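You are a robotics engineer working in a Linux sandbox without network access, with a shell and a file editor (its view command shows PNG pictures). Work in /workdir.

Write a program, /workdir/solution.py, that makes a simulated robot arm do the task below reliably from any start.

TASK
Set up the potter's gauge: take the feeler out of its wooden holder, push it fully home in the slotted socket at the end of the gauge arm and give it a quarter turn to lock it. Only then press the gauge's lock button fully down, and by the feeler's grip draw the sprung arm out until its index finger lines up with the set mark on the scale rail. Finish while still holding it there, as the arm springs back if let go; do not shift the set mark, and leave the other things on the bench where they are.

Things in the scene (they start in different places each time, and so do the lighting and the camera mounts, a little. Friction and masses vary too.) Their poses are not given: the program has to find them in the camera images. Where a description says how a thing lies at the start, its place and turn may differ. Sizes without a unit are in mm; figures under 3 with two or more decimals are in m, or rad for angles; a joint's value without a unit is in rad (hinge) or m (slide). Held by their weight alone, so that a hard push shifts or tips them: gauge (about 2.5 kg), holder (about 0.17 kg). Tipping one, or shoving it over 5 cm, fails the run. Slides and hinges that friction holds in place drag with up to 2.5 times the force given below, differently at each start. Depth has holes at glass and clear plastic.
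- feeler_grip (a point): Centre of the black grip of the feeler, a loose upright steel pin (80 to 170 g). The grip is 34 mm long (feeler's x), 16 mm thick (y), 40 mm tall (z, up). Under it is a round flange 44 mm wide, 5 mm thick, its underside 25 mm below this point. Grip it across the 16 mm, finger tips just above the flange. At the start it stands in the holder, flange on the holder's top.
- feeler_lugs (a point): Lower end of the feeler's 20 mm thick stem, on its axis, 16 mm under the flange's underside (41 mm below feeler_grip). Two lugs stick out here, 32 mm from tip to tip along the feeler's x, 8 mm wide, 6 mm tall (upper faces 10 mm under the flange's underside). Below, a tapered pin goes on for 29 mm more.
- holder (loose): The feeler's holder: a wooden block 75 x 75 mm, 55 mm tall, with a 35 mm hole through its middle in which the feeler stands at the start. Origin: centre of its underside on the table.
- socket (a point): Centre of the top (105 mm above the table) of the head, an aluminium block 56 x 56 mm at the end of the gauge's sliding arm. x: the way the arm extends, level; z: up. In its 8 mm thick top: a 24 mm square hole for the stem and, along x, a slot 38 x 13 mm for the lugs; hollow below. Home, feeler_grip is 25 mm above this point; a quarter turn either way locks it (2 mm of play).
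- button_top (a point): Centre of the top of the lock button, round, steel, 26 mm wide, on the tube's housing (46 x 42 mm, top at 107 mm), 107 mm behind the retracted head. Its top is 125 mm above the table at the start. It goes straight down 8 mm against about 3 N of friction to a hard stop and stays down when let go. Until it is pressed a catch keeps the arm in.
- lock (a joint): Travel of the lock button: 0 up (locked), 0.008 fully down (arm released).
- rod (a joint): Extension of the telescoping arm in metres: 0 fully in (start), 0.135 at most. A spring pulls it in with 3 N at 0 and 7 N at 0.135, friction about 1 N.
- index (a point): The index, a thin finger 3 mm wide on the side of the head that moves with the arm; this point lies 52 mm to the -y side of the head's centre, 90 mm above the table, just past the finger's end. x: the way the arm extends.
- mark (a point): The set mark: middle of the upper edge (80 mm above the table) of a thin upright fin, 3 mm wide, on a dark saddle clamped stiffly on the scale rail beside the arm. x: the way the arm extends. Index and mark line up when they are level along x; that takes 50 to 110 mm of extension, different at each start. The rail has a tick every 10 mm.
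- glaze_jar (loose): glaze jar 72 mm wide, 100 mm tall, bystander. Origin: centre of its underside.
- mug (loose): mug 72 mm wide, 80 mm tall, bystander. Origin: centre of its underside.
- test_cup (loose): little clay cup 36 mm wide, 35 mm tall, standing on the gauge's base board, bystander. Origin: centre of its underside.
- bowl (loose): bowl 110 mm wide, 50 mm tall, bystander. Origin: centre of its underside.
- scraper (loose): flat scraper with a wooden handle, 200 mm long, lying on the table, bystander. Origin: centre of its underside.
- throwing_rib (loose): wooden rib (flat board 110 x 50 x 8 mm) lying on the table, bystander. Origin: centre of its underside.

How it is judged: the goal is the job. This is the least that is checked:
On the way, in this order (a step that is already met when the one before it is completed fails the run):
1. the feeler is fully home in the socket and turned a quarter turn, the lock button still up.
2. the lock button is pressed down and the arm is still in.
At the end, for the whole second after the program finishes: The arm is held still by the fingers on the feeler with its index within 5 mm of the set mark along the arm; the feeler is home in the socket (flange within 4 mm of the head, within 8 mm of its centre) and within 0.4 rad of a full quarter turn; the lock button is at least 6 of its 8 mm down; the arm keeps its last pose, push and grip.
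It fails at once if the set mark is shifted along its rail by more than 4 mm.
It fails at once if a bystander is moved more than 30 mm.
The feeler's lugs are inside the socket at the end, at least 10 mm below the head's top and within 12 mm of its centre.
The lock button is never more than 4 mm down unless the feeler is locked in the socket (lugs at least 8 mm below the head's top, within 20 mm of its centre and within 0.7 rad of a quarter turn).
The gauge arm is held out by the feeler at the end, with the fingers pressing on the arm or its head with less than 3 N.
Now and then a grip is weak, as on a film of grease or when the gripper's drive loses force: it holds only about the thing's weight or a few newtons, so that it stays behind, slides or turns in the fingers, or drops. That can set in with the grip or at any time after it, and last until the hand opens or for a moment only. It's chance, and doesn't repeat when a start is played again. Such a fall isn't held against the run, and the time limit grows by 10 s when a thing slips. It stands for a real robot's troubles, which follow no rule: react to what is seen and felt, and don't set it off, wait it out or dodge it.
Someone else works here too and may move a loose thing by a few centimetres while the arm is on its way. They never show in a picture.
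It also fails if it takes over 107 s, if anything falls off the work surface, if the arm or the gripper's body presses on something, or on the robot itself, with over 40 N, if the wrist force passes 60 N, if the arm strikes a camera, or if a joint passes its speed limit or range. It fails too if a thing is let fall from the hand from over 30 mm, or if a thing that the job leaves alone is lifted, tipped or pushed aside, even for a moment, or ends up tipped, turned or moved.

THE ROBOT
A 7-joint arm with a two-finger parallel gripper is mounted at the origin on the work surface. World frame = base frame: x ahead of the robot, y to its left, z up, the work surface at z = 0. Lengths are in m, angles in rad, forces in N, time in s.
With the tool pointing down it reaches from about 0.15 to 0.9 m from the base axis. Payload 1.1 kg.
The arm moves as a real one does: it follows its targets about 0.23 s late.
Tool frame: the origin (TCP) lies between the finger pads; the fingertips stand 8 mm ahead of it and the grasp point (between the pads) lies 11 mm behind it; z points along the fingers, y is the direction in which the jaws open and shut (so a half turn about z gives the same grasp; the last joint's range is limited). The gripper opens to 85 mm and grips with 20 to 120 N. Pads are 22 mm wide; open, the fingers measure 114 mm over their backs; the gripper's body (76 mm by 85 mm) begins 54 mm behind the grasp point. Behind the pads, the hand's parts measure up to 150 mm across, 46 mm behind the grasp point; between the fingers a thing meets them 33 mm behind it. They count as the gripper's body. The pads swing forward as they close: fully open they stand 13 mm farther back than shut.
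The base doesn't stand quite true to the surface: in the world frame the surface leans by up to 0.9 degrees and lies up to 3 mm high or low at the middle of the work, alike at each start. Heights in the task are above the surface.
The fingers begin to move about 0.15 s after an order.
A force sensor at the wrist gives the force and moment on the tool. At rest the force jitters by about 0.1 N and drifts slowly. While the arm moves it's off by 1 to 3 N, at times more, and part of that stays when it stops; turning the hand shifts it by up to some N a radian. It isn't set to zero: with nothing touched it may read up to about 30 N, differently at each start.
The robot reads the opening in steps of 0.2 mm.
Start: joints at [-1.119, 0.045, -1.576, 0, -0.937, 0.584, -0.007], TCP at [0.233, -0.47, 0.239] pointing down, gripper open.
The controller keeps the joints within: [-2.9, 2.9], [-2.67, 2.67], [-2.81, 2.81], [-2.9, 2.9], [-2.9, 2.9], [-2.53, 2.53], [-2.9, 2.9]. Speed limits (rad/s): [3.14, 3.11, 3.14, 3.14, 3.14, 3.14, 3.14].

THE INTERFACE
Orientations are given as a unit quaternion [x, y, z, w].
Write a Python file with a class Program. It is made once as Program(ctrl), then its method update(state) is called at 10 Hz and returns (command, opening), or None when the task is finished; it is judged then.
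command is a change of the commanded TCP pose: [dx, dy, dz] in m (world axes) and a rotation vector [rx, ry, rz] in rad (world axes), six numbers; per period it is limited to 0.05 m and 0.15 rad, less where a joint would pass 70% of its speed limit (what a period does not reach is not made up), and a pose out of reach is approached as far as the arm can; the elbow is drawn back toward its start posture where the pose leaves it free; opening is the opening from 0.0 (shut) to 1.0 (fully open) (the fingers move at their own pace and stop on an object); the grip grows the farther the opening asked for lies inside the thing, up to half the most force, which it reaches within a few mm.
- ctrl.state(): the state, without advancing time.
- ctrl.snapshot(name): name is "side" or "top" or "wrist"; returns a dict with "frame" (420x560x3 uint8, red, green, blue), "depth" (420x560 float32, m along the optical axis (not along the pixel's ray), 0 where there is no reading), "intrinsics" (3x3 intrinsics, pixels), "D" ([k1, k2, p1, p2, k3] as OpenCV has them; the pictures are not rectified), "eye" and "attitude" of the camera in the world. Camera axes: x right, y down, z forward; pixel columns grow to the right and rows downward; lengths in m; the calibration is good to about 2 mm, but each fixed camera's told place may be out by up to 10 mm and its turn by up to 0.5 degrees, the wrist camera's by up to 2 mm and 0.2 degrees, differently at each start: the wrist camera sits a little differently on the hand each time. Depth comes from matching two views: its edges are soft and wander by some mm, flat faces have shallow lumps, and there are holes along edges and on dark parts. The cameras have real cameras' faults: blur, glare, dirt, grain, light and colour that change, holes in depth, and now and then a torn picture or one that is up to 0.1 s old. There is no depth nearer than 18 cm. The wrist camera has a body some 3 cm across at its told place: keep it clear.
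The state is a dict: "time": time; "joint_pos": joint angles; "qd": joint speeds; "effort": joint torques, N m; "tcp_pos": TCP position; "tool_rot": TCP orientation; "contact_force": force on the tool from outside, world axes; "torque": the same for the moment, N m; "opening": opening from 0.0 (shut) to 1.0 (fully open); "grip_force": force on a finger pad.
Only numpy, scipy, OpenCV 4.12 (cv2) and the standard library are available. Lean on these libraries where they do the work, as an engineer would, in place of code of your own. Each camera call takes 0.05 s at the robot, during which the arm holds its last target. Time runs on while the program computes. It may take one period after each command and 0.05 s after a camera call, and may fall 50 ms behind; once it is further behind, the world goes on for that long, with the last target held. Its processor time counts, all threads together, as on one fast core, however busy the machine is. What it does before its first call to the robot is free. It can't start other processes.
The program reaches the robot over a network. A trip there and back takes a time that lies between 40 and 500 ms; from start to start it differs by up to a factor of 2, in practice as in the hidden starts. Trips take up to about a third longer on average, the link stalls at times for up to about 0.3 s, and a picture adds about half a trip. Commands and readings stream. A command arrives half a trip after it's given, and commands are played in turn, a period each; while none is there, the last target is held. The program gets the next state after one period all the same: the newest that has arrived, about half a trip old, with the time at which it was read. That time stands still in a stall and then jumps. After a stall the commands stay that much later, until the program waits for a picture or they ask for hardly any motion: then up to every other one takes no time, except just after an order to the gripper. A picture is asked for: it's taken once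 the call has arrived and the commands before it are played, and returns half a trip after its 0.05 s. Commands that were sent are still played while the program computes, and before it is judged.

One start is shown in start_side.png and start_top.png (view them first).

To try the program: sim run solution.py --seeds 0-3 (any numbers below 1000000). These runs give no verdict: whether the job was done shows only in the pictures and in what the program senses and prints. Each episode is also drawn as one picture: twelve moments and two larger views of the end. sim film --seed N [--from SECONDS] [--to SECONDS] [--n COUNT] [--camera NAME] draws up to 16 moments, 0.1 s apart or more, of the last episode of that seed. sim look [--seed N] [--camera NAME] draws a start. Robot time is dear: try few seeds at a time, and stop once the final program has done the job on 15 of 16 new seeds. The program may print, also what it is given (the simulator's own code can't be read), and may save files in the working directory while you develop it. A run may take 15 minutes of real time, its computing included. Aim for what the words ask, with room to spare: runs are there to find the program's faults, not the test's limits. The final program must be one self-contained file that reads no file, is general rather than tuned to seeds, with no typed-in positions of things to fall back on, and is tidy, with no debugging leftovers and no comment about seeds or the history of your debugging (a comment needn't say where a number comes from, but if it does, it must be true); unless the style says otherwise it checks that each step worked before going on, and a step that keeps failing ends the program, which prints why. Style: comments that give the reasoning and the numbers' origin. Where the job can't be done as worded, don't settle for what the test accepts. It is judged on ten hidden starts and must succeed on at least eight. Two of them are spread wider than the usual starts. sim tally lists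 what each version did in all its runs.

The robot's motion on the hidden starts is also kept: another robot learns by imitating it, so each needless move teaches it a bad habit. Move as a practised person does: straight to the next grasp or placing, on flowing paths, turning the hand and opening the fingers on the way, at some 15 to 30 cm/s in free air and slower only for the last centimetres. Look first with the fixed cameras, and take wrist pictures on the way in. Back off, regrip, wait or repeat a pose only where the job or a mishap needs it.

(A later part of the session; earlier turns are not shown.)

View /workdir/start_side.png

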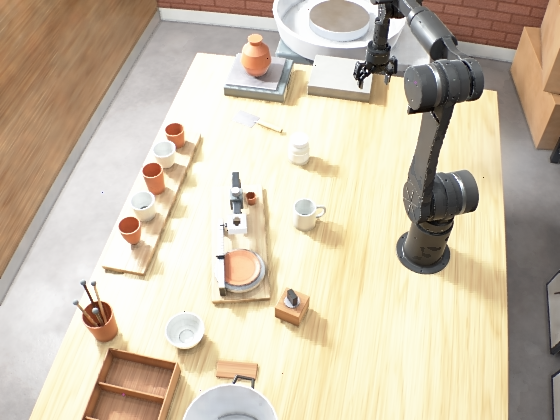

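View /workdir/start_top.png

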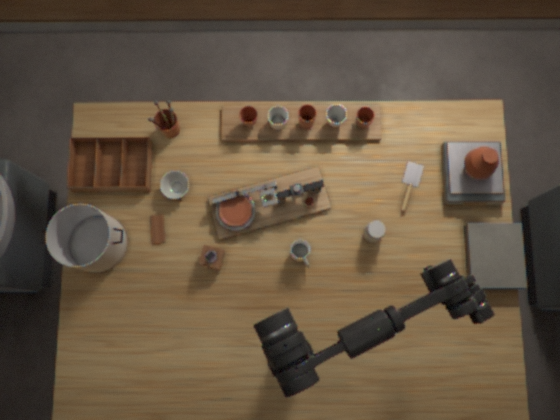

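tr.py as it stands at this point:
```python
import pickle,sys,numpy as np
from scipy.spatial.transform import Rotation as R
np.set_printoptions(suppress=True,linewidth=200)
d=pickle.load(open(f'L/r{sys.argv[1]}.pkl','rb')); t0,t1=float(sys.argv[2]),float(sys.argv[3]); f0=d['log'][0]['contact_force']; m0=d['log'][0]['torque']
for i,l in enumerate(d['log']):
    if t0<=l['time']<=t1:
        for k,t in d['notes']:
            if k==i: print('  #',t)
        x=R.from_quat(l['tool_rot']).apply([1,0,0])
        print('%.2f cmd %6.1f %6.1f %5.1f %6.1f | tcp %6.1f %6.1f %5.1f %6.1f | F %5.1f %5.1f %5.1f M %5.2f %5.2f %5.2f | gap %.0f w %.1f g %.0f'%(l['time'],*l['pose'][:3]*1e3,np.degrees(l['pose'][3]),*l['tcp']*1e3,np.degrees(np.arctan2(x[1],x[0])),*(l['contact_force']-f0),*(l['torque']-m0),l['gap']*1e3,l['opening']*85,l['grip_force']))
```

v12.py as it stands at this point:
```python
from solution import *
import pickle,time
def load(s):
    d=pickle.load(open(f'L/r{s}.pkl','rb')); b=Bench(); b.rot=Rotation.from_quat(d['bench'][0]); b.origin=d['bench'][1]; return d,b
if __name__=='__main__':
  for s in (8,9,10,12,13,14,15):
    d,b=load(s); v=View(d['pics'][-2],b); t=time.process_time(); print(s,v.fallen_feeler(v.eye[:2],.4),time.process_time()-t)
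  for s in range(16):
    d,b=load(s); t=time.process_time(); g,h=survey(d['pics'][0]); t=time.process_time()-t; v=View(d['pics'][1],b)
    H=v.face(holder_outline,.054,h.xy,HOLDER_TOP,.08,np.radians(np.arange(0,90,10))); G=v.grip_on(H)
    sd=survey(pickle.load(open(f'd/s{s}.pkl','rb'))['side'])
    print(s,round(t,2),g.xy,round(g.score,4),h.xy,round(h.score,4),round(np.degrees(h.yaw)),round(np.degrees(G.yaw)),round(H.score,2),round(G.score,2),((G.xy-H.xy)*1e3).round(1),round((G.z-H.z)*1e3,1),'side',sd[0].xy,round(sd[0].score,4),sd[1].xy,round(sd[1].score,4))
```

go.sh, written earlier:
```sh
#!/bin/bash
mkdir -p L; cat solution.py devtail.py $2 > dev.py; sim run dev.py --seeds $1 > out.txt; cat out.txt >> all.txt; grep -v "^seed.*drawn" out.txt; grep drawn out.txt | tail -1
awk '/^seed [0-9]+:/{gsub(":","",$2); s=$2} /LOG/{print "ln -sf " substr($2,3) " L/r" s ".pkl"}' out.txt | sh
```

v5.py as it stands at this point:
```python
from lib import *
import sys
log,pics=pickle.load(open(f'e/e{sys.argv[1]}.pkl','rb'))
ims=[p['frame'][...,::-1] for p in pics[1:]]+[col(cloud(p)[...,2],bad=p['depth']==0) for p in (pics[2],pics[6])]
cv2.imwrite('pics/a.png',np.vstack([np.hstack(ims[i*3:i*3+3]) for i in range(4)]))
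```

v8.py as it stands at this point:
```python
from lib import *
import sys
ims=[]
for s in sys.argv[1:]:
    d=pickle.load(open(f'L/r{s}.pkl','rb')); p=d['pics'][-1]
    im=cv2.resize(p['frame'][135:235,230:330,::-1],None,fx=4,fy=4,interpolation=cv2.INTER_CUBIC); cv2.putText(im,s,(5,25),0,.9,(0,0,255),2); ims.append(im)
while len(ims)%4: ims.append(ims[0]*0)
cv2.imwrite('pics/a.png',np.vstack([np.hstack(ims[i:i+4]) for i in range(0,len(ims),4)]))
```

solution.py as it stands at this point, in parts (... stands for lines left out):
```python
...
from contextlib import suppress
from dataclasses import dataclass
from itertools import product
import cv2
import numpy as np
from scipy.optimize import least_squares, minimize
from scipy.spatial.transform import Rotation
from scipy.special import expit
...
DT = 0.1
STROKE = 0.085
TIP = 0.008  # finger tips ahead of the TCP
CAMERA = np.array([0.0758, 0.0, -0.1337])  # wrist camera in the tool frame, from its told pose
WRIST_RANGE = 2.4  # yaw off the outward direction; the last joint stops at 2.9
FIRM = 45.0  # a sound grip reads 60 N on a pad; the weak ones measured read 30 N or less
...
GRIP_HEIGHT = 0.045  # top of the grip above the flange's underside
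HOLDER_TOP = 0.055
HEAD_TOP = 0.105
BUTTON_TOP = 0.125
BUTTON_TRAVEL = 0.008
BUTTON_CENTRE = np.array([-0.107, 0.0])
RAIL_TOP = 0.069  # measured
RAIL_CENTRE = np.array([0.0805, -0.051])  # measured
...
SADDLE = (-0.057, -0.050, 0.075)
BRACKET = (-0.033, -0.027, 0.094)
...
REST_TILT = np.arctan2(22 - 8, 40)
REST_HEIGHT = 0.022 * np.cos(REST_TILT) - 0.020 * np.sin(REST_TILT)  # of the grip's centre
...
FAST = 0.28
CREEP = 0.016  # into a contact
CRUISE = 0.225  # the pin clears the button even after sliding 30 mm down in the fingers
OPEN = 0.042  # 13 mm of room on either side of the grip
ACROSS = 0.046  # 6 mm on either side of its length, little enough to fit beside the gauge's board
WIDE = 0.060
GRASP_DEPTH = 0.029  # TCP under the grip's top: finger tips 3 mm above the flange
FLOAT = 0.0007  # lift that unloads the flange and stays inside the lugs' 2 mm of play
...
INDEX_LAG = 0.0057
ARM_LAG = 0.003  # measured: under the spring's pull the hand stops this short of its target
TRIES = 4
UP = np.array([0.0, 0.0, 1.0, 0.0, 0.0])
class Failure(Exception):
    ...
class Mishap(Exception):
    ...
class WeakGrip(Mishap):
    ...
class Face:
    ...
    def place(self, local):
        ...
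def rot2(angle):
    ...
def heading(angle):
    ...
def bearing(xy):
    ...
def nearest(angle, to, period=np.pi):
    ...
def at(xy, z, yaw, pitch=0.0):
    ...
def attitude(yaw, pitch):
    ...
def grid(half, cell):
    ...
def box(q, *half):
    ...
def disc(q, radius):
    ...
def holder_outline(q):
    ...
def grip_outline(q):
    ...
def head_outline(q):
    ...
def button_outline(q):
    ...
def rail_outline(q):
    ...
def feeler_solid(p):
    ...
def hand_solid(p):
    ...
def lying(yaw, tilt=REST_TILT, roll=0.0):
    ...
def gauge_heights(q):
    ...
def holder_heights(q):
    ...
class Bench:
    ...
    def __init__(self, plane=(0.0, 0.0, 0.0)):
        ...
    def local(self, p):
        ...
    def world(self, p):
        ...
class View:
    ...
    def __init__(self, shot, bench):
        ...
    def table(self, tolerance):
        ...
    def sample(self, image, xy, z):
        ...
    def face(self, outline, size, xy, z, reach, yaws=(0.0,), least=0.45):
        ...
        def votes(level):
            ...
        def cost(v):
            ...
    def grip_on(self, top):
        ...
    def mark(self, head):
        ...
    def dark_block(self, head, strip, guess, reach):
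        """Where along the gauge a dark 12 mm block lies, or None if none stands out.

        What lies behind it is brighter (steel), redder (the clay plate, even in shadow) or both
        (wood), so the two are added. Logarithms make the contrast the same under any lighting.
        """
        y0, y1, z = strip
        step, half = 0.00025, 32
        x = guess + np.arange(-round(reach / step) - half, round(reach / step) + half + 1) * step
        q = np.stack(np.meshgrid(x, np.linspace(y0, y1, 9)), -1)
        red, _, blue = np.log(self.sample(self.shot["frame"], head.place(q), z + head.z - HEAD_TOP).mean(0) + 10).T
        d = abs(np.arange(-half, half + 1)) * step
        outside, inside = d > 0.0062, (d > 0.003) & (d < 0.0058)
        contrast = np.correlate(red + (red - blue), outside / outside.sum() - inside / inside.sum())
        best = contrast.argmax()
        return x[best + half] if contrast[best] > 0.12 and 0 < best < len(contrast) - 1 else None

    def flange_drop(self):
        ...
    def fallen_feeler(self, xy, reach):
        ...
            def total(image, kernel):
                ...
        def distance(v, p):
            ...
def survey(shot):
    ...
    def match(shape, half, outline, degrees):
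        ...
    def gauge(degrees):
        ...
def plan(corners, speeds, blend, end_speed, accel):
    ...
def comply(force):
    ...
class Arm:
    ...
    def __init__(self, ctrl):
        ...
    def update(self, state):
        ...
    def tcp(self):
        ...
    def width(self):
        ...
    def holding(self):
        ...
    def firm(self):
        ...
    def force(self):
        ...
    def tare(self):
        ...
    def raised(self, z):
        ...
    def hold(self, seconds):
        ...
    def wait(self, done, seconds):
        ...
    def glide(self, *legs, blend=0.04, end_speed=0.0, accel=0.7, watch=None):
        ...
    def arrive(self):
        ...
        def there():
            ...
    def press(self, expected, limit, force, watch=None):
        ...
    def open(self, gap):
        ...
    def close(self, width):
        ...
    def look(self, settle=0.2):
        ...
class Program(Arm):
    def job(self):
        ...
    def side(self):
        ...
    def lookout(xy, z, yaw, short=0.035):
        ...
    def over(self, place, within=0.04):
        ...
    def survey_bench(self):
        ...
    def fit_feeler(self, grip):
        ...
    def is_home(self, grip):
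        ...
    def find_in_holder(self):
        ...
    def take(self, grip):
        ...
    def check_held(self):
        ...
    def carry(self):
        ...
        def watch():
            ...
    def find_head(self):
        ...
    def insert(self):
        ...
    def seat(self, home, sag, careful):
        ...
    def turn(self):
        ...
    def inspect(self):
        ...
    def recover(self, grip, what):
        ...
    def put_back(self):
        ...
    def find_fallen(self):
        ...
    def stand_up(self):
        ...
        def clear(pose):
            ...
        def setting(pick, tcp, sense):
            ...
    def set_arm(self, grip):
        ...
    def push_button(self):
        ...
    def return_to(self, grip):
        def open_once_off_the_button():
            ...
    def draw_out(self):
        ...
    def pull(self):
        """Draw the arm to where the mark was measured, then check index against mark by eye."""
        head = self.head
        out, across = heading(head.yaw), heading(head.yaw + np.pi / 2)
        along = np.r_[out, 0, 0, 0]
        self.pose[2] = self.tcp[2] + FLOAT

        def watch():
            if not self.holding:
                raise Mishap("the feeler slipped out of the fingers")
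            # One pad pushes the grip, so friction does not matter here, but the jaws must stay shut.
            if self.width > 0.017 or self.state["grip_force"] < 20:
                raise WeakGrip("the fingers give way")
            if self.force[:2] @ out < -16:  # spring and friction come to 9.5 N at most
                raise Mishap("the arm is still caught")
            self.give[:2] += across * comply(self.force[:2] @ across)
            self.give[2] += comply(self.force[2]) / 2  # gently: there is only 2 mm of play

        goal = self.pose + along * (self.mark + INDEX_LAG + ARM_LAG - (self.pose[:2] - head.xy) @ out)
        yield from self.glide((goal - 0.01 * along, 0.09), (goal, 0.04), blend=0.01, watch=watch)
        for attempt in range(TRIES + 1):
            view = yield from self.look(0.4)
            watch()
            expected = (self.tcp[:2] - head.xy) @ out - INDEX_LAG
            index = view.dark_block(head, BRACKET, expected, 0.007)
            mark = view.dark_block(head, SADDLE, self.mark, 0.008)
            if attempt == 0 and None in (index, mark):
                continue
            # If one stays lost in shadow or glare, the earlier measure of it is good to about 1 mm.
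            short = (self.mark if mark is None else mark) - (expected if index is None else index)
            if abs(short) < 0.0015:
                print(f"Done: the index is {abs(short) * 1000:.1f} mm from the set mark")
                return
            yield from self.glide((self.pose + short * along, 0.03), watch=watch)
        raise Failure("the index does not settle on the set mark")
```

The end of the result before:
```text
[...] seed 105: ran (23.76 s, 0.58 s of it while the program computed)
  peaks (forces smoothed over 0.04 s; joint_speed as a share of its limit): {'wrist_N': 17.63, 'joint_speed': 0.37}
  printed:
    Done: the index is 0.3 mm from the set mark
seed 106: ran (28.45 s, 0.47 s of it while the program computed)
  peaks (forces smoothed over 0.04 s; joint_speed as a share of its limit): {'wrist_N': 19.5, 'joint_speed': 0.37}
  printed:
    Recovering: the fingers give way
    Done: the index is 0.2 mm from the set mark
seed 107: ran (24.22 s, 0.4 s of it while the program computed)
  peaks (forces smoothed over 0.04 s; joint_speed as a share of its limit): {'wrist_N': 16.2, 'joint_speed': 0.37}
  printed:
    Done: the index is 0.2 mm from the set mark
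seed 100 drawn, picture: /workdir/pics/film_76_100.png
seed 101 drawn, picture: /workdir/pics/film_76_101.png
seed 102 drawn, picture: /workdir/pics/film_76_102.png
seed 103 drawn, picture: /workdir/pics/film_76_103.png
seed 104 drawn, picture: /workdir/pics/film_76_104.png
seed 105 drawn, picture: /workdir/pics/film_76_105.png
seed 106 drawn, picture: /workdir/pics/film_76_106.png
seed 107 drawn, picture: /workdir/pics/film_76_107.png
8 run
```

```bash
cd /workdir; sim run solution.py --seeds 108-115 | tee fin2.txt | grep -v drawn; sim tally | tail -8; cat > ends.py <<'E'
import cv2,numpy as np,re
fs=re.findall(r'seed (\d+) drawn, picture: (\S+)',open('fin1.txt').read()+open('fin2.txt').read())
ims=[]
for s,f in fs:
    im=cv2.imread(f)[675:1125,:600][130:330,200:600]; im=cv2.resize(im,None,fx=1.2,fy=1.2,interpolation=cv2.INTER_CUBIC); cv2.putText(im,s,(5,22),0,.8,(0,0,255),2); ims.append(im)
cv2.imwrite('pics/a.png',np.vstack([np.hstack(ims[i:i+4]) for i in range(0,16,4)]))
E
python3 ends.py
```

View /workdir/pics/a.png

```text
seed 108: ran (25.36 s, 0.56 s of it while the program computed)
  peaks (forces smoothed over 0.04 s; joint_speed as a share of its limit): {'wrist_N': 16.5, 'joint_speed': 0.37}
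  printed:
    Done: the index is 0.2 mm from the set mark
seed 109: ran (25.46 s, 0.63 s of it while the program computed)
  peaks (forces smoothed over 0.04 s; joint_speed as a share of its limit): {'wrist_N': 19.43, 'joint_speed': 0.37}
  printed:
    Done: the index is 0.0 mm from the set mark
seed 110: ran (24.81 s, 0.54 s of it while the program computed)
  peaks (forces smoothed over 0.04 s; joint_speed as a share of its limit): {'wrist_N': 18.32, 'joint_speed': 0.37}
  printed:
    Done: the index is 0.9 mm from the set mark
seed 111: ran (33.96 s, 0.58 s of it while the program computed)
  peaks (forces smoothed over 0.04 s; joint_speed as a share of its limit): {'wrist_N': 18.15, 'joint_speed': 0.37}
  printed:
    Recovering: the grip on the feeler is weak
    Recovering: the fingers give way
    Done: the index is 0.4 mm from the set mark
seed 112: ran (29.5 s, 0.53 s of it while the program computed)
  peaks (forces smoothed over 0.04 s; joint_speed as a share of its limit): {'wrist_N': 16.99, 'joint_speed': 0.37}
  printed:
    Done: the index is 0.3 mm from the set mark
seed 113: ran (25.45 s, 0.48 s of it while the program computed)
  peaks (forces smoothed over 0.04 s; joint_speed as a share of its limit): {'wrist_N': 18.25, 'joint_speed': 0.37}
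  printed:
    Done: the index is 0.5 mm from the set mark
seed 114: ran (27.73 s, 0.47 s of it while the program computed)
  peaks (forces smoothed over 0.04 s; joint_speed as a share of its limit): {'wrist_N': 17.21, 'joint_speed': 0.37}
  printed:
    Recovering: the grip on the feeler is weak
    Done: the index is 0.4 mm from the set mark
seed 115: ran (23.97 s, 0.63 s of it while the program computed)
  peaks (forces smoothed over 0.04 s; joint_speed as a share of its limit): {'wrist_N': 21.36, 'joint_speed': 0.37}
  printed:
    Done: the index is 0.2 mm from the set mark
8 run
version 7, dev.py: 8 runs, on seeds 8-15; peak wrist force 15 N, highest fall 125 mm, largest shift of a thing to be left alone 88 mm
version 8, dev.py: 5 runs, on seeds 2,16-19; peak wrist force 19 N, highest fall 0 mm, largest shift of a thing to be left alone 2 mm
version 9, dev.py: 4 runs, on seeds 9-12; peak wrist force 29 N, highest fall 136 mm, largest shift of a thing to be left alone 10 mm
version 10, dev.py: 4 runs, on seeds 20-23; peak wrist force 53 N, highest fall 37 mm, largest shift of a thing to be left alone 25 mm
version 11, dev.py: 4 runs, on seeds 24-27; peak wrist force 30 N, highest fall 0 mm, largest shift of a thing to be left alone 1 mm
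version 12, dev.py: 4 runs, on seeds 20-23; peak wrist force 20 N, highest fall 36 mm, largest shift of a thing to be left alone 1 mm
version 13, dev.py: 4 runs, on seeds 28-31; peak wrist force 20 N, highest fall 0 mm, largest shift of a thing to be left alone 2 mm
version 14, solution.py as it stands: 16 runs, on seeds 100-115; peak wrist force 21 N, highest fall 1 mm, largest shift of a thing to be left alone 17 mm
```

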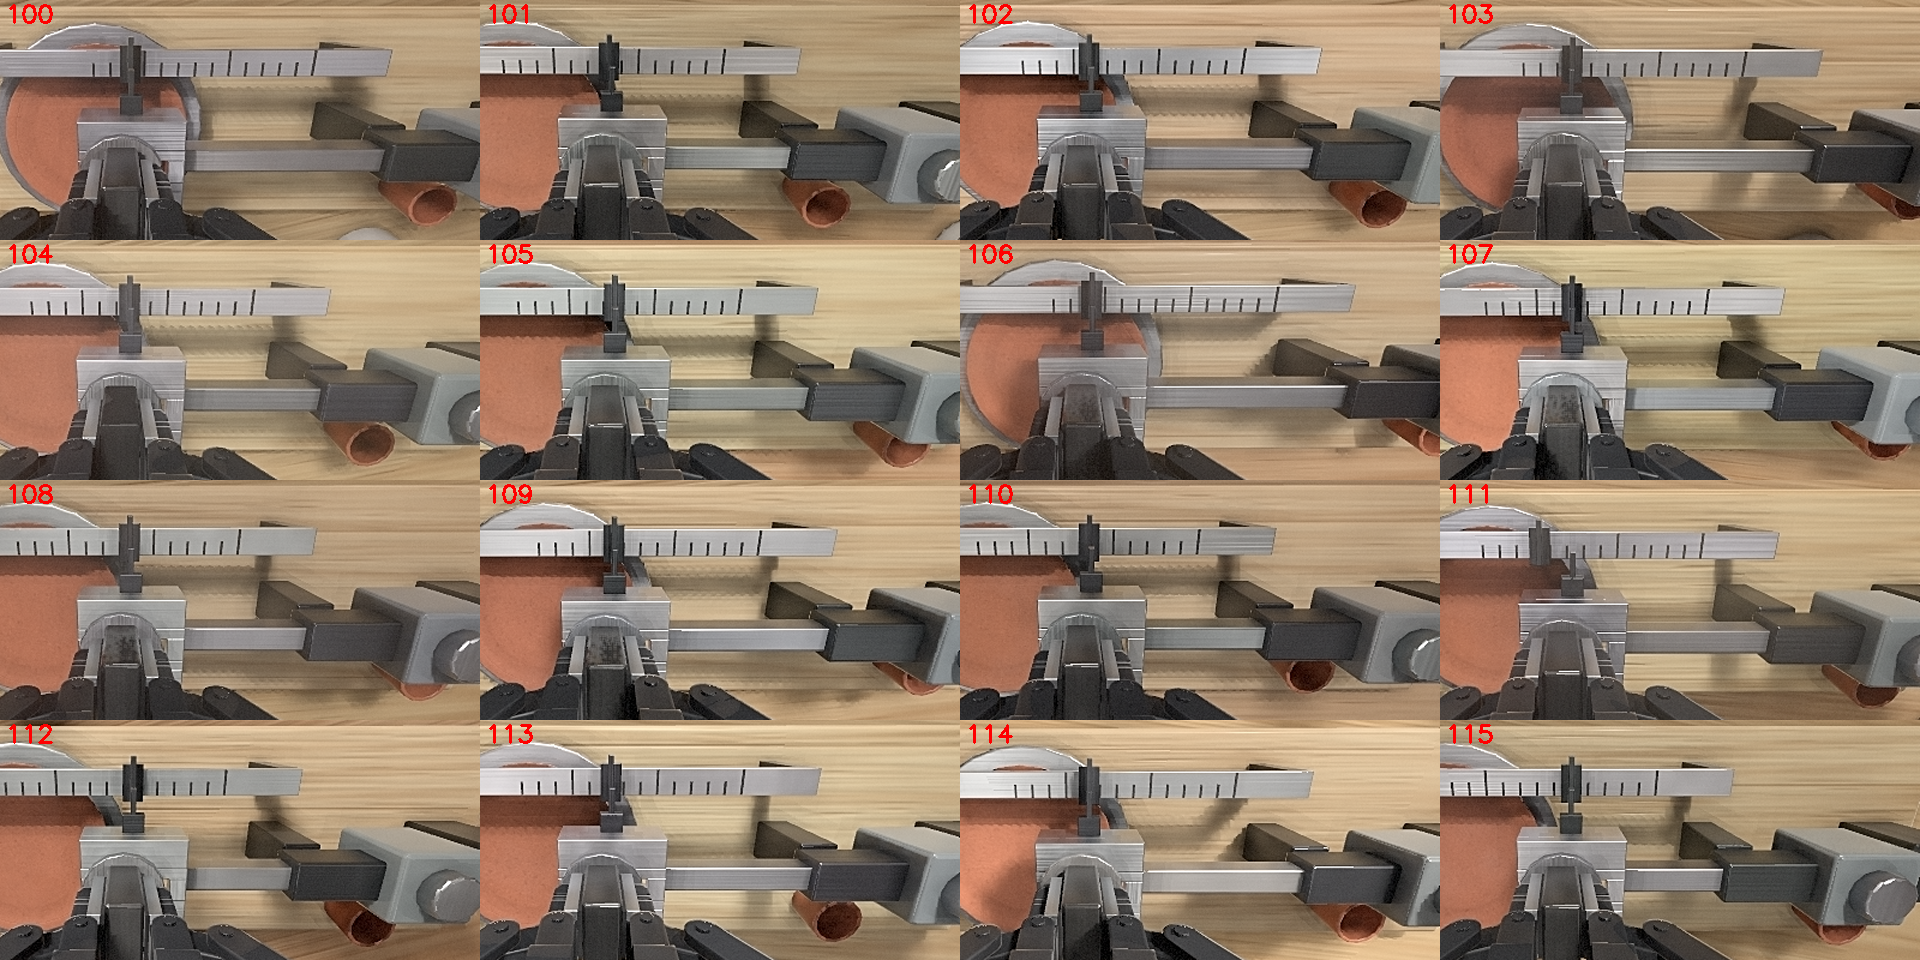

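```bash
cd /workdir; sim film --seed 111 --from 23 --to 33 --n 16 --camera wrist
```

```text
picture: /workdir/pics/part_2_111.png
```

View /workdir/pics/part_2_111.png

```bash
cd /workdir; ./go.sh 111-111; python3 tr.py 111 18 40 | cut -c1-150 | tail -50; sim tally | tail -1
```

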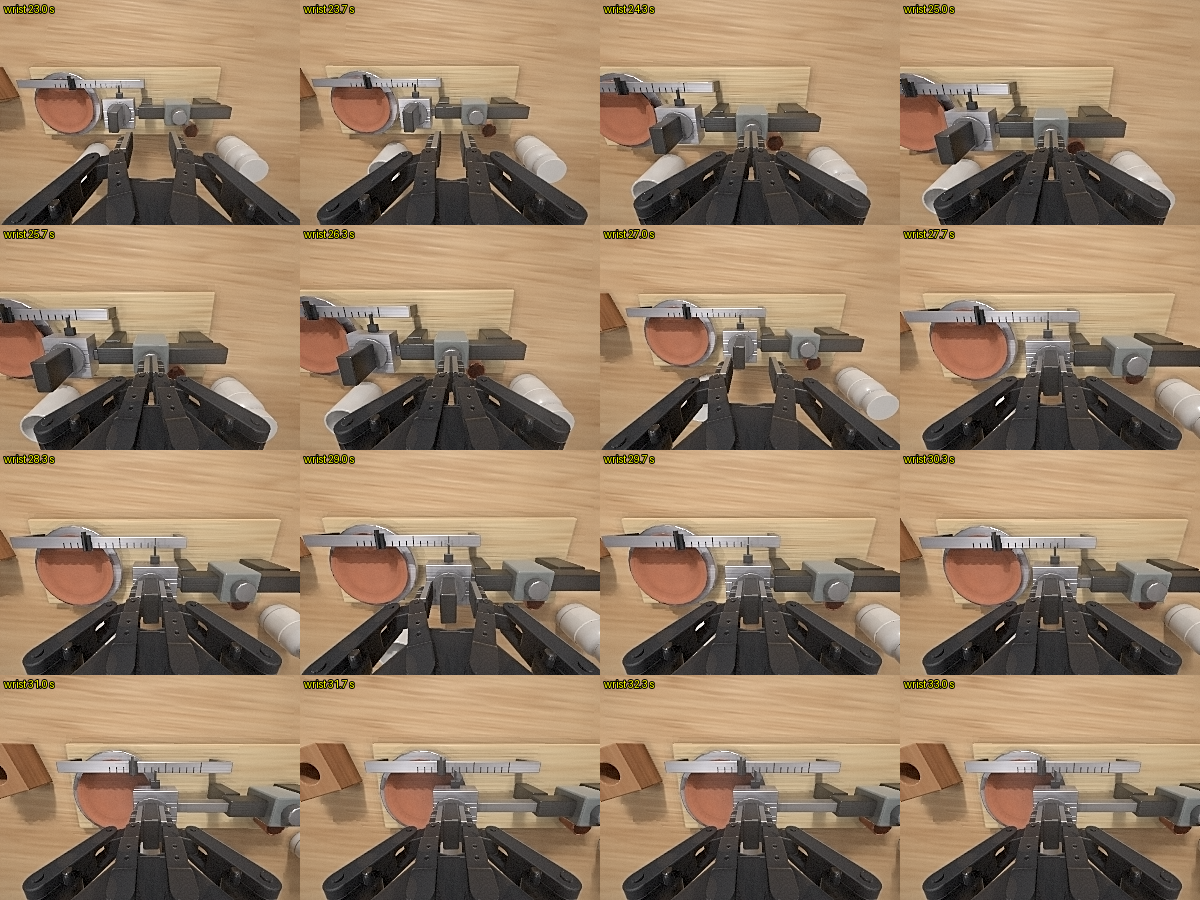

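```text
seed 111: ran (25.72 s, 0.54 s of it while the program computed)
  peaks (forces smoothed over 0.04 s; joint_speed as a share of its limit): {'wrist_N': 18.09, 'joint_speed': 0.37}
  printed:
    0.0 survey [497.5 -42.5 z105.0 yaw96.0 s0.011] [502.5 287.5 z0.0 yaw-14.9 s0.008]
    4.6    holder [501.2 297.5 z54.8 yaw20.8 s0.651]
    4.6    grip [501.7 296.5 z99.6 yaw-8.2 s0.814]
    6.3 closed 0.0151 61.0143
    9.8    head [492.5 -27.6 z105.7 yaw94.8 s0.832]
    9.8    flange_drop 0.0190
    13.0 press True vs expected 0.0000 travel 0.0002 [-1.   0.1  6.2]
    16.5    rail [538.2 55.8 z69.9 yaw95.1 s0.821]
    16.5    button [503.5 -133.1 z125.7 yaw0.0 s0.878]
    16.5    button None
    16.5    mark 0.0957
    16.5    grip [495.0 -30.8 z150.6 yaw3.2 s0.741]
    19.1 press True vs expected 0.0003 travel 0.0091 [-1.7  1.9 12.2]
    21.1 closed 0.0151 60.0490
    23.3    dark_block 0.0955
    23.3    dark_block 0.0974
    24.3    dark_block 0.0975
    24.3    dark_block 0.0972
    Done: the index is 0.3 mm from the set mark
    LOG L/15676790_3591.pkl
1 run
seed 111 drawn, picture: /workdir/pics/film_85_111.png
19.16 cmd  503.5 -133.1 138.5    5.1 | tcp  503.9 -133.6 125.7    5.1 | F  -2.7   2.0  14.6 M  0.36  0.51  0.00 | gap 0 w 0.0 g 7
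19.26 cmd  503.5 -133.1 154.5    5.1 | tcp  504.0 -133.6 125.7    5.1 | F  -3.1   2.1  16.6 M  0.41  0.60  0.00 | gap 0 w 0.0 g 8
19.36 cmd  503.1 -128.1 172.5    5.1 | tcp  504.0 -133.6 125.6    5.1 | F  -3.5   2.3  17.9 M  0.41  0.68  0.02 | gap 42 w 0.0 g 9
19.46 cmd  501.7 -111.1 183.0    5.1 | tcp  504.0 -133.6 125.6    5.1 | F  -3.5   2.3  17.9 M  0.43  0.69  0.02 | gap 42 w 0.0 g 9
19.56 cmd  499.6  -85.6 185.0    5.1 | tcp  503.6 -133.5 126.0    5.1 | F   0.2   0.1  -0.3 M -0.02 -0.05  0.01 | gap 42 w 0.0 g 0
19.66 cmd  497.6  -61.5 184.5    5.1 | tcp  501.2 -132.9 132.3    5.1 | F  -1.1  -0.1  -0.8 M -0.01 -0.01  0.01 | gap 42 w 0.0 g 0
19.76 cmd  496.2  -44.5 179.4    5.1 | tcp  502.0 -132.8 147.7    5.0 | F   0.1  -0.2  -0.1 M -0.05 -0.01  0.02 | gap 42 w 3.5 g 0
19.86 cmd  495.4  -35.4 170.7    5.1 | tcp  503.3 -127.1 164.4    4.8 | F  -0.9  -1.1   0.6 M -0.04 -0.03 -0.01 | gap 42 w 18.1 g 0
19.96 cmd  495.1  -31.3 159.1    5.1 | tcp  503.0 -112.5 175.9    4.9 | F   0.8  -0.6  -0.1 M -0.04  0.00  0.03 | gap 42 w 33.0 g 0
20.06 cmd  495.0  -30.8 146.8    5.1 | tcp  503.8  -92.8 183.7    5.0 | F   1.2   0.5   0.2 M -0.00 -0.02  0.00 | gap 42 w 41.9 g 0
20.16 cmd  495.0  -30.8 134.3    5.1 | tcp  502.6  -72.4 185.8    5.1 | F   0.3   0.2   0.4 M  0.02 -0.03  0.02 | gap 42 w 41.9 g 0
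20.26 cmd  495.0  -30.8 124.8    5.1 | tcp  500.0  -55.5 182.5    5.2 | F  -1.0   0.3   1.0 M  0.03 -0.03  0.02 | gap 42 w 41.9 g 0
20.36 cmd  495.0  -30.8 121.6    5.1 | tcp  497.0  -43.9 174.6    5.2 | F  -1.8   0.3  -0.1 M  0.04  0.01  0.02 | gap 42 w 41.9 g 0
20.46 cmd  495.0  -30.8 121.6    5.1 | tcp  496.2  -37.5 165.4    5.2 | F  -0.5   0.2   0.3 M  0.03 -0.00  0.01 | gap 0 w 41.9 g 0
20.56 cmd  495.0  -30.8 121.6    5.1 | tcp  495.9  -34.5 153.5    5.1 | F   0.2   0.2  -0.4 M  0.01 -0.01  0.02 | gap 0 w 41.9 g 0
20.66 cmd  495.0  -30.8 121.6    5.1 | tcp  495.3  -33.2 141.1    5.1 | F  -0.4  -0.2   0.3 M  0.00 -0.02  0.01 | gap 0 w 41.9 g 0
20.76 cmd  495.0  -30.8 121.6    5.1 | tcp  494.7  -32.6 131.5    5.1 | F  -0.0   0.5   0.2 M -0.01 -0.02  0.00 | gap 0 w 41.9 g 0
20.86 cmd  495.0  -30.8 121.6    5.1 | tcp  494.7  -32.2 126.3    5.1 | F  -0.4   0.3   0.2 M -0.01 -0.01  0.01 | gap 0 w 39.5 g 0
20.96 cmd  495.0  -30.8 121.6    5.1 | tcp  495.0  -32.0 124.3    5.1 | F  -0.3  -0.3   0.4 M  0.00 -0.02  0.01 | gap 0 w 25.1 g 0
  # 21.1 closed 0.0151 60.0490
21.06 cmd  494.7  -27.6 124.6    5.1 | tcp  495.3  -31.7 123.8    5.1 | F  -2.3  -0.4  11.2 M -0.19  0.38 -0.00 | gap 0 w 15.1 g 60
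21.16 cmd  494.0  -19.2 124.8    5.1 | tcp  495.3  -31.7 123.8    5.1 | F  -2.3  -0.3  10.1 M -0.17  0.38  0.01 | gap 0 w 15.1 g 60
21.26 cmd  493.2  -10.6 124.9    5.1 | tcp  495.4  -31.6 123.8    5.1 | F  -2.7   0.3  10.3 M -0.06  0.46 -0.00 | gap 0 w 15.1 g 60
21.36 cmd  492.5   -1.9 125.1    5.1 | tcp  495.4  -31.6 123.8    5.1 | F  -2.4   0.0  10.1 M -0.13  0.41 -0.01 | gap 0 w 15.1 g 60
21.46 cmd  491.7    6.8 125.2    5.1 | tcp  495.6  -30.9 123.8    5.0 | F  -0.7  -1.7   8.2 M -0.43  0.07  0.02 | gap 0 w 15.1 g 59
21.56 cmd  490.9   15.4 125.3    5.1 | tcp  495.8  -27.9 123.8    5.0 | F  -0.1  -1.7   7.8 M -0.48  0.00  0.02 | gap 0 w 15.1 g 59
21.66 cmd  490.2   24.1 125.3    5.1 | tcp  495.9  -22.3 123.8    5.0 | F  -2.1  -7.1   6.0 M -1.30  0.28  0.05 | gap 0 w 15.1 g 59
21.76 cmd  489.4   32.8 125.4    5.1 | tcp  495.3  -15.1 123.7    5.0 | F  -2.6  -5.2   5.4 M -1.09  0.43  0.02 | gap 0 w 15.1 g 59
21.86 cmd  488.6   41.4 125.4    5.1 | tcp  494.5   -7.1 123.7    5.0 | F  -1.4  -5.2   3.2 M -1.13  0.26  0.03 | gap 0 w 15.1 g 59
21.96 cmd  487.8   50.1 125.4    5.1 | tcp  493.7    1.3 123.7    5.0 | F  -0.8  -5.9   3.5 M -1.17  0.19  0.04 | gap 0 w 15.1 g 59
22.06 cmd  487.1   58.8 125.4    5.1 | tcp  492.7    9.8 123.7    5.0 | F  -2.0  -5.4   2.6 M -1.21  0.26  0.01 | gap 0 w 15.1 g 59
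22.16 cmd  486.5   64.7 125.4    5.1 | tcp  491.6   18.4 123.7    5.0 | F  -2.1  -6.0   2.6 M -1.28  0.29  0.02 | gap 0 w 15.1 g 59
22.26 cmd  486.2   68.6 125.4    5.1 | tcp  490.6   27.0 123.7    5.0 | F  -3.4  -6.5   2.8 M -1.34  0.37  0.02 | gap 0 w 15.1 g 59
22.36 cmd  485.8   72.4 125.4    5.1 | tcp  489.6   35.5 123.7    5.0 | F  -3.2  -6.2   2.4 M -1.40  0.45  0.03 | gap 0 w 15.1 g 59
22.46 cmd  485.5   75.1 125.4    5.1 | tcp  488.7   44.1 123.6    5.0 | F  -2.1  -7.0   2.7 M -1.45  0.47  0.03 | gap 0 w 15.1 g 59
22.56 cmd  485.5   75.1 125.4    5.1 | tcp  488.0   52.1 123.6    5.0 | F  -2.4  -6.5   4.2 M -1.44  0.47  0.00 | gap 0 w 15.1 g 59
22.66 cmd  485.5   75.1 125.4    5.1 | tcp  487.2   58.6 123.6    5.0 | F  -2.4  -6.7   5.0 M -1.42  0.37  0.03 | gap 0 w 15.1 g 59
22.76 cmd  485.5   75.1 125.4    5.1 | tcp  486.6   63.7 123.6    5.0 | F  -1.9  -6.6   4.7 M -1.43  0.25  0.01 | gap 0 w 15.1 g 59
22.86 cmd  485.5   75.1 125.4    5.1 | tcp  486.1   67.8 123.5    5.0 | F  -1.0  -6.5   4.6 M -1.40  0.10  0.02 | gap 0 w 15.1 g 59
  # 23.3    dark_block 0.0955
  # 23.3    dark_block 0.0974
22.96 cmd  485.5   76.1 125.4    5.1 | tcp  485.4   72.9 123.5    5.0 | F   0.1  -6.6   4.2 M -1.37 -0.06  0.02 | gap 0 w 15.1 g 59
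23.44 cmd  485.4   77.0 125.4    5.1 | tcp  485.4   73.0 123.5    5.0 | F  -0.2  -6.5   3.7 M -1.32 -0.04  0.04 | gap 0 w 15.1 g 59
23.54 cmd  485.4   77.0 125.4    5.1 | tcp  485.3   73.0 123.5    5.0 | F   0.1  -6.0   0.3 M -1.26 -0.05  0.03 | gap 0 w 15.8 g 8
23.64 cmd  485.4   77.0 125.4    5.1 | tcp  485.4   73.1 123.5    5.0 | F   0.2  -6.0   0.4 M -1.25 -0.09  0.02 | gap 0 w 16.0 g 6
23.74 cmd  485.4   77.0 125.4    5.1 | tcp  485.3   73.3 123.5    5.0 | F   0.3  -6.7   0.6 M -1.37 -0.13  0.03 | gap 0 w 16.0 g 6
23.84 cmd  485.4   77.0 125.4    5.1 | tcp  485.2   73.8 123.5    5.0 | F   0.4  -6.4   0.9 M -1.35 -0.13  0.04 | gap 0 w 16.0 g 6
  # 24.3    dark_block 0.0975
  # 24.3    dark_block 0.0972
23.94 cmd  485.4   77.0 125.4    5.1 | tcp  485.1   74.9 123.5    5.0 | F   0.5  -6.6   0.6 M -1.37 -0.17  0.02 | gap 0 w 16.0 g 6
version 15, dev.py: 1 runs, on seeds 111; peak wrist force 18 N, highest fall 0 mm, largest shift of a thing to be left alone 1 mm
```

```bash
cd /workdir; python3 - <<'E'
s=open('solution.py').read()
def rep(a,b):
    global s
    assert a in s,a
    s=s.replace(a,b)
rep("TRIES = 4\n","""# The gauge's 25 N of weight alone may not hold it against the spring: 7 N of pull was measured to
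# drag it. Bearing down on the feeler with this much gives it 60 % more friction on the bench.
BEAR_DOWN = 15.0
TRIES = 4
""")
rep('''        along = np.r_[out, 0, 0, 0]
        self.pose[2] = self.tcp[2] + FLOAT
''','''        along = np.r_[out, 0, 0, 0]
        self.pose[2] = self.tcp[2] - 0.001  # about BEAR_DOWN once the arm moves; trimmed by feel
''')
rep("comply(self.force[2]) / 2  # gently: there is only 2 mm of play","comply(self.force[2] - BEAR_DOWN)")
a=s.index("            index = view.dark_block(head, BRACKET"); b=s.index("            if abs(short) < 0.0015")
s=s[:a]+'''            index = view.dark_block(head, BRACKET, expected, 0.007)
            # Should the gauge have slid along after all, the mark is farther out than it was.
            mark = view.dark_block(head, SADDLE, self.mark + 0.015, 0.025)
            if mark is None or (index is None and attempt == 0):
                continue
            # The index hangs on the hand, so if it stays lost in shadow it is known to about 1 mm.
            self.mark, short = mark, mark - (expected if index is None else index)
'''+s[b:]
rep('raise Failure("the index does not settle on the set mark")','raise Failure("the index is not seen to line up with the set mark")')
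open('solution.py','w').write(s)
E
cat > v16.py <<'E'
from v12 import *
import glob,os
src=open('solution.py').read().replace("        best = contrast.argmax()\n","        best = contrast.argmax(); self.c=contrast[best]; self.c2=contrast[abs(np.arange(len(contrast))-best)>24].max()\n"); N={}; exec(src,N)
for f in sorted(glob.glob('L/r*.pkl')):
    s=f[3:-4]; d,b=load(s); p=d['pics'][-1]
    if p['name']!='wrist' or abs(d['log'][-1]['pose'][2]-.123)>.01: continue
    v=N['View'](p,b); x=Rotation.from_quat(p['st']['tool_rot']).apply([1,0,0]); h=Face(b.local(p['st']['tcp_pos'])[:2],.105,bearing(x)+np.pi/2,1)
    m=v.dark_block(h,SADDLE,.009,.025); print(s,round(m*1e3,1),round(v.c,2),round(v.c2,2),end=' | ')
E
python3 v16.py; echo
cat > inj_pull.py <<'E'

_P2 = Program
class Program(_P2):
    "dev only: one false weak grip early in the pull, to force the regrip"
    def pull(s):
        first=not hasattr(s,'did'); s.did=True
        for k,_ in enumerate(super().pull()):
            if first and k==4: raise WeakGrip('injected')
            yield
E
./go.sh 111-111 inj_pull.py | tail -9; python3 tr.py 111 20.8 40 | cut -c1-150 | awk 'NR%2'; sim tally | tail -2
(cat inj_pull.py; echo "BEAR_DOWN=-4.0") > inj_lift.py; ./go.sh 111-111 inj_lift.py | tail -14; sim tally | tail -2
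```

```text
0 0.5 0.87 0.27 | 1 0.5 0.72 0.44 | 11 -5.3 0.67 0.15 | 111 -7.0 0.93 0.07 | 12 -4.5 0.87 0.12 | 16 -5.5 0.69 0.25 | 17 -5.3 1.21 0.48 | 18 -3.8 0.51 0.09 | 19 -5.5 0.85 0.17 | 2 -4.5 0.68 0.09 | 20 -5.5 1.18 0.27 | 21 -6.8 0.92 0.28 | 22 -4.8 0.85 0.35 | 23 -7.0 0.82 0.11 | 24 -5.5 0.72 0.1 | 25 -3.8 1.24 0.32 | 26 -5.0 0.52 0.08 | 27 -7.3 0.8 0.13 | 28 -5.3 0.19 0.06 | 29 -6.5 0.84 0.17 | 3 -5.3 1.16 0.17 | 30 -6.8 1.03 0.55 | 31 -7.8 0.25 0.16 | 4 -6.5 0.82 0.22 | 5 -5.8 1.34 0.51 | 
    21.0 closed 0.0151 60.1464
    Recovering: injected
    23.1 closed 0.0153 59.1332
    25.4    dark_block 0.0977
    25.4    dark_block 0.0971
    Done: the index is 0.6 mm from the set mark
    LOG L/15676790_4526.pkl
1 run
seed 111 drawn, picture: /workdir/pics/film_86_111.png
20.89 cmd  495.1  -30.9 121.6    5.0 | tcp  495.0  -32.0 124.4    5.0 | F  -0.0  -0.1   0.3 M  0.00  0.00  0.02 | gap 0 w 25.1 g 0
20.99 cmd  494.8  -27.6 122.8    5.0 | tcp  495.4  -31.7 123.9    5.0 | F  -2.2  -0.4  11.1 M -0.18  0.42  0.00 | gap 0 w 15.1 g 60
21.19 cmd  493.3  -10.6 122.6    5.0 | tcp  495.4  -31.7 123.9    5.0 | F  -2.4   0.3  10.2 M -0.07  0.45 -0.00 | gap 0 w 15.1 g 60
21.39 cmd  492.0    3.9 122.3    5.0 | tcp  495.7  -31.0 123.9    4.9 | F  -0.7  -1.5   8.1 M -0.40  0.22  0.02 | gap 0 w 15.1 g 60
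21.59 cmd  493.4  -12.0 122.0    5.0 | tcp  496.5  -22.4 123.8    4.9 | F  -1.5  -6.5  16.5 M -1.25  0.46  0.04 | gap 0 w 15.1 g 61
21.79 cmd  494.8  -27.9 121.7    5.0 | tcp  495.2   -8.0 123.7    4.9 | F  -6.1  -4.8  19.8 M -1.08  1.17 -0.04 | gap 0 w 15.1 g 61
21.99 cmd  495.1  -30.9 121.6    5.0 | tcp  494.9   -5.1 123.7    5.0 | F  -4.2  -2.1  19.4 M -0.51  0.83 -0.05 | gap 42 w 15.1 g 61
22.19 cmd  495.1  -30.9 121.6    5.0 | tcp  495.8  -16.3 123.8    5.1 | F   1.3  -1.2  12.9 M -0.34 -0.06  0.03 | gap 42 w 15.1 g 60
22.39 cmd  495.1  -30.9 121.6    5.0 | tcp  496.1  -25.8 123.4    5.0 | F  -1.1   0.7  -1.1 M -0.00  0.04  0.00 | gap 42 w 17.7 g 0
22.59 cmd  495.1  -30.9 121.6    5.0 | tcp  495.4  -29.2 121.6    5.0 | F  -0.1   0.2   0.0 M -0.01 -0.02  0.01 | gap 0 w 41.9 g 0
22.79 cmd  495.1  -30.9 121.6    5.0 | tcp  495.3  -30.6 121.4    5.0 | F  -0.1   0.2   0.3 M -0.01 -0.03  0.02 | gap 0 w 41.9 g 0
22.99 cmd  495.1  -30.9 121.6    5.0 | tcp  495.0  -31.0 121.4    5.0 | F   0.2   2.0   0.5 M  0.17 -0.01 -0.00 | gap 0 w 25.1 g 0
23.09 cmd  494.8  -27.6 120.2    5.0 | tcp  494.6  -31.0 121.6    5.0 | F  -0.8   1.3   0.6 M  0.19  0.12  0.01 | gap 0 w 15.3 g 59
23.29 cmd  493.3  -10.6 119.6    5.0 | tcp  494.5  -31.0 121.7    5.0 | F  -0.9   1.2  -1.1 M  0.23  0.19  0.02 | gap 0 w 15.3 g 59
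23.49 cmd  491.8    6.8 119.0    5.0 | tcp  494.6  -31.0 121.9    4.9 | F  -1.1   1.1  -0.9 M  0.19  0.21  0.02 | gap 0 w 15.3 g 59
23.69 cmd  490.2   24.2 118.3    5.0 | tcp  494.8  -22.8 121.8    4.8 | F  -4.4  -7.7  -0.2 M -1.40  0.84  0.03 | gap 0 w 15.3 g 59
23.89 cmd  488.2   41.5 118.3    5.0 | tcp  493.4   -7.1 121.4    4.9 | F  -8.3  -6.2  16.7 M -1.30  1.41  0.01 | gap 0 w 15.3 g 61
24.09 cmd  486.1   58.8 118.4    5.0 | tcp  491.8    9.9 121.3    4.9 | F  -8.5  -6.4  18.5 M -1.38  1.45  0.01 | gap 0 w 15.3 g 62
24.29 cmd  484.8   68.6 118.5    5.0 | tcp  490.1   27.1 121.3    4.9 | F  -7.2  -7.2  18.5 M -1.45  1.19  0.00 | gap 0 w 15.3 g 62
24.49 cmd  483.7   75.1 118.7    5.0 | tcp  488.4   44.3 121.2    4.9 | F  -7.0  -6.8  18.3 M -1.52  1.10  0.00 | gap 0 w 15.3 g 62
24.69 cmd  483.7   75.1 118.7    5.0 | tcp  487.0   58.9 121.2    4.9 | F  -5.6  -7.0  16.0 M -1.47  0.81 -0.02 | gap 0 w 15.3 g 62
24.89 cmd  483.7   75.1 118.7    5.0 | tcp  486.1   68.2 121.1    4.9 | F  -3.3  -7.8  14.1 M -1.44  0.52 -0.00 | gap 0 w 15.3 g 61
  # 25.4    dark_block 0.0971
version 16, dev.py: 1 runs, on seeds 111; peak wrist force 22 N, highest fall 0 mm, largest shift of a thing to be left alone 1 mm
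The program as it stands hasn't run.
    Recovering: injected
    23.2 closed 0.0153 58.7613
    25.5    dark_block 0.0959
    25.5    dark_block 0.1122
    26.8    dark_block 0.1120
    26.8    dark_block 0.1165
    27.8    dark_block 0.1167
    27.8    dark_block 0.1190
    28.8    dark_block 0.1190
    28.8    dark_block 0.1200
    Done: the index is 1.0 mm from the set mark
    LOG L/15676790_5388.pkl
1 run
seed 111 drawn, picture: /workdir/pics/film_87_111.png
version 17, dev.py: 1 runs, on seeds 111; peak wrist force 18 N, highest fall 0 mm, largest shift of a thing to be left alone 22 mm
The program as it stands hasn't run.
```

```bash
cd /workdir; python3 - <<'E'
s=open('solution.py').read()
def rep(a,b):
    global s
    assert a in s,a
    s=s.replace(a,b)
rep('''trimmed by feel
''','''trimmed by feel
        self.pose[:2] -= 0.0015 * heading(bearing(self.pose))  # measured: that load flexes the arm outward
''')
open('solution.py','w').write(s)
E
python3 v8.py 28 31 26 30
sed 's/^src=open(.solution.py.).read()/src=open("solution.py").read().replace("red + (red - blue)","red")/' v16.py > v17.py; python3 v17.py; echo
./go.sh 116-119 | grep -E "seed|peaks|Recov|Done|Gave|dark|Error"; sim tally | tail -2
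cat > ratio.py <<'E'
import pickle,sys,numpy as np
for s in sys.argv[1:]:
    d=pickle.load(open(f'L/r{s}.pkl','rb')); k=[i for i,t in d['notes'] if 'closed' in t][-1]; L=d['log']; f0=L[k-3]['contact_force']
    F=np.array([l['contact_force']-f0 for l in L[k+3:]]); r=np.hypot(F[:,0],F[:,1])/(24.5+F[:,2]); print(s,'ratio max %.2f end %.2f'%(r.max(),r[-1]),'F at max',F[r.argmax()].round(1),'end',F[-1].round(1))
E
python3 ratio.py 116 117 118 119 16 17 18 19 22 23
```

View /workdir/pics/a.png

```text
0 0.7 0.77 0.24 | 1 0.5 0.66 0.46 | 11 -5.0 0.67 0.13 | 111 -5.8 0.89 0.12 | 12 -4.5 0.81 0.13 | 16 -5.3 0.64 0.23 | 17 -5.3 1.19 0.5 | 18 -3.8 0.43 0.07 | 19 -5.5 0.81 0.17 | 2 -4.5 0.53 0.08 | 20 -5.5 1.09 0.21 | 21 -6.5 0.93 0.26 | 22 -5.0 0.83 0.34 | 23 -7.0 0.84 0.15 | 24 -5.3 0.81 0.08 | 25 -3.8 1.18 0.41 | 26 -5.0 0.46 0.07 | 27 -7.3 0.73 0.12 | 28 -5.0 0.16 0.06 | 29 -6.5 0.81 0.17 | 3 -5.3 1.05 0.16 | 30 -6.5 0.99 0.52 | 31 -7.8 0.29 0.14 | 4 -6.5 0.88 0.2 | 5 -5.8 1.25 0.47 | 
seed 116: ran (22.62 s, 0.35 s of it while the program computed)
  peaks (forces smoothed over 0.04 s; joint_speed as a share of its limit): {'wrist_N': 18.89, 'joint_speed': 0.37}
    21.2    dark_block 0.0817
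    21.2    dark_block 0.0816
    Done: the index is 0.1 mm from the set mark
seed 117: ran (22.09 s, 0.38 s of it while the program computed)
  peaks (forces smoothed over 0.04 s; joint_speed as a share of its limit): {'wrist_N': 19.55, 'joint_speed': 0.37}
    20.7    dark_block 0.0818
    20.7    dark_block 0.0816
    Done: the index is 0.3 mm from the set mark
seed 118: ran (23.52 s, 0.71 s of it while the program computed)
  peaks (forces smoothed over 0.04 s; joint_speed as a share of its limit): {'wrist_N': 19.69, 'joint_speed': 0.37}
    22.1    dark_block 0.0832
    22.1    dark_block 0.0818
    Done: the index is 1.5 mm from the set mark
seed 119: ran (28.74 s, 0.55 s of it while the program computed)
  peaks (forces smoothed over 0.04 s; joint_speed as a share of its limit): {'wrist_N': 21.05, 'joint_speed': 0.37}
    27.3    dark_block 0.0957
    27.3    dark_block 0.0965
    Done: the index is 0.8 mm from the set mark
seed 119 drawn, picture: /workdir/pics/film_91_119.png
version 18, dev.py: 4 runs, on seeds 116-119; peak wrist force 21 N, highest fall 0 mm, largest shift of a thing to be left alone 1 mm
The program as it stands hasn't run.
116 ratio max 0.20 end 0.18 F at max [-1.5 -8.3 17.1] end [-2.6 -7.2 17.9]
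117 ratio max 0.16 end 0.14 F at max [ 2.4 -4.8  8.9] end [-0.7 -5.9 18.2]
118 ratio max 0.17 end 0.16 F at max [-1.9 -7.  17.9] end [-1.8 -6.7 18.7]
119 ratio max 0.18 end 0.17 F at max [-4.4 -6.8 19.2] end [-4.4 -6.  19.4]
16 ratio max 0.29 end 0.23 F at max [-5.9 -7.   7.6] end [-1.7 -6.5  5.2]
17 ratio max 0.26 end 0.22 F at max [ 2.4 -6.6  2.7] end [ 1.6 -5.8  2.1]
18 ratio max 0.33 end 0.31 F at max [-1.1 -7.3 -2.5] end [-1.9 -7.1 -1.1]
19 ratio max 0.26 end 0.23 F at max [-0.6 -7.1  2.7] end [-1.2 -6.   2.7]
22 ratio max 0.25 end 0.19 F at max [-5.1 -7.3 10.6] end [-0.4 -6.6 10.2]
23 ratio max 0.25 end 0.23 F at max [-1.8 -7.3  5.3] end [-1.8 -6.8  5.3]
```

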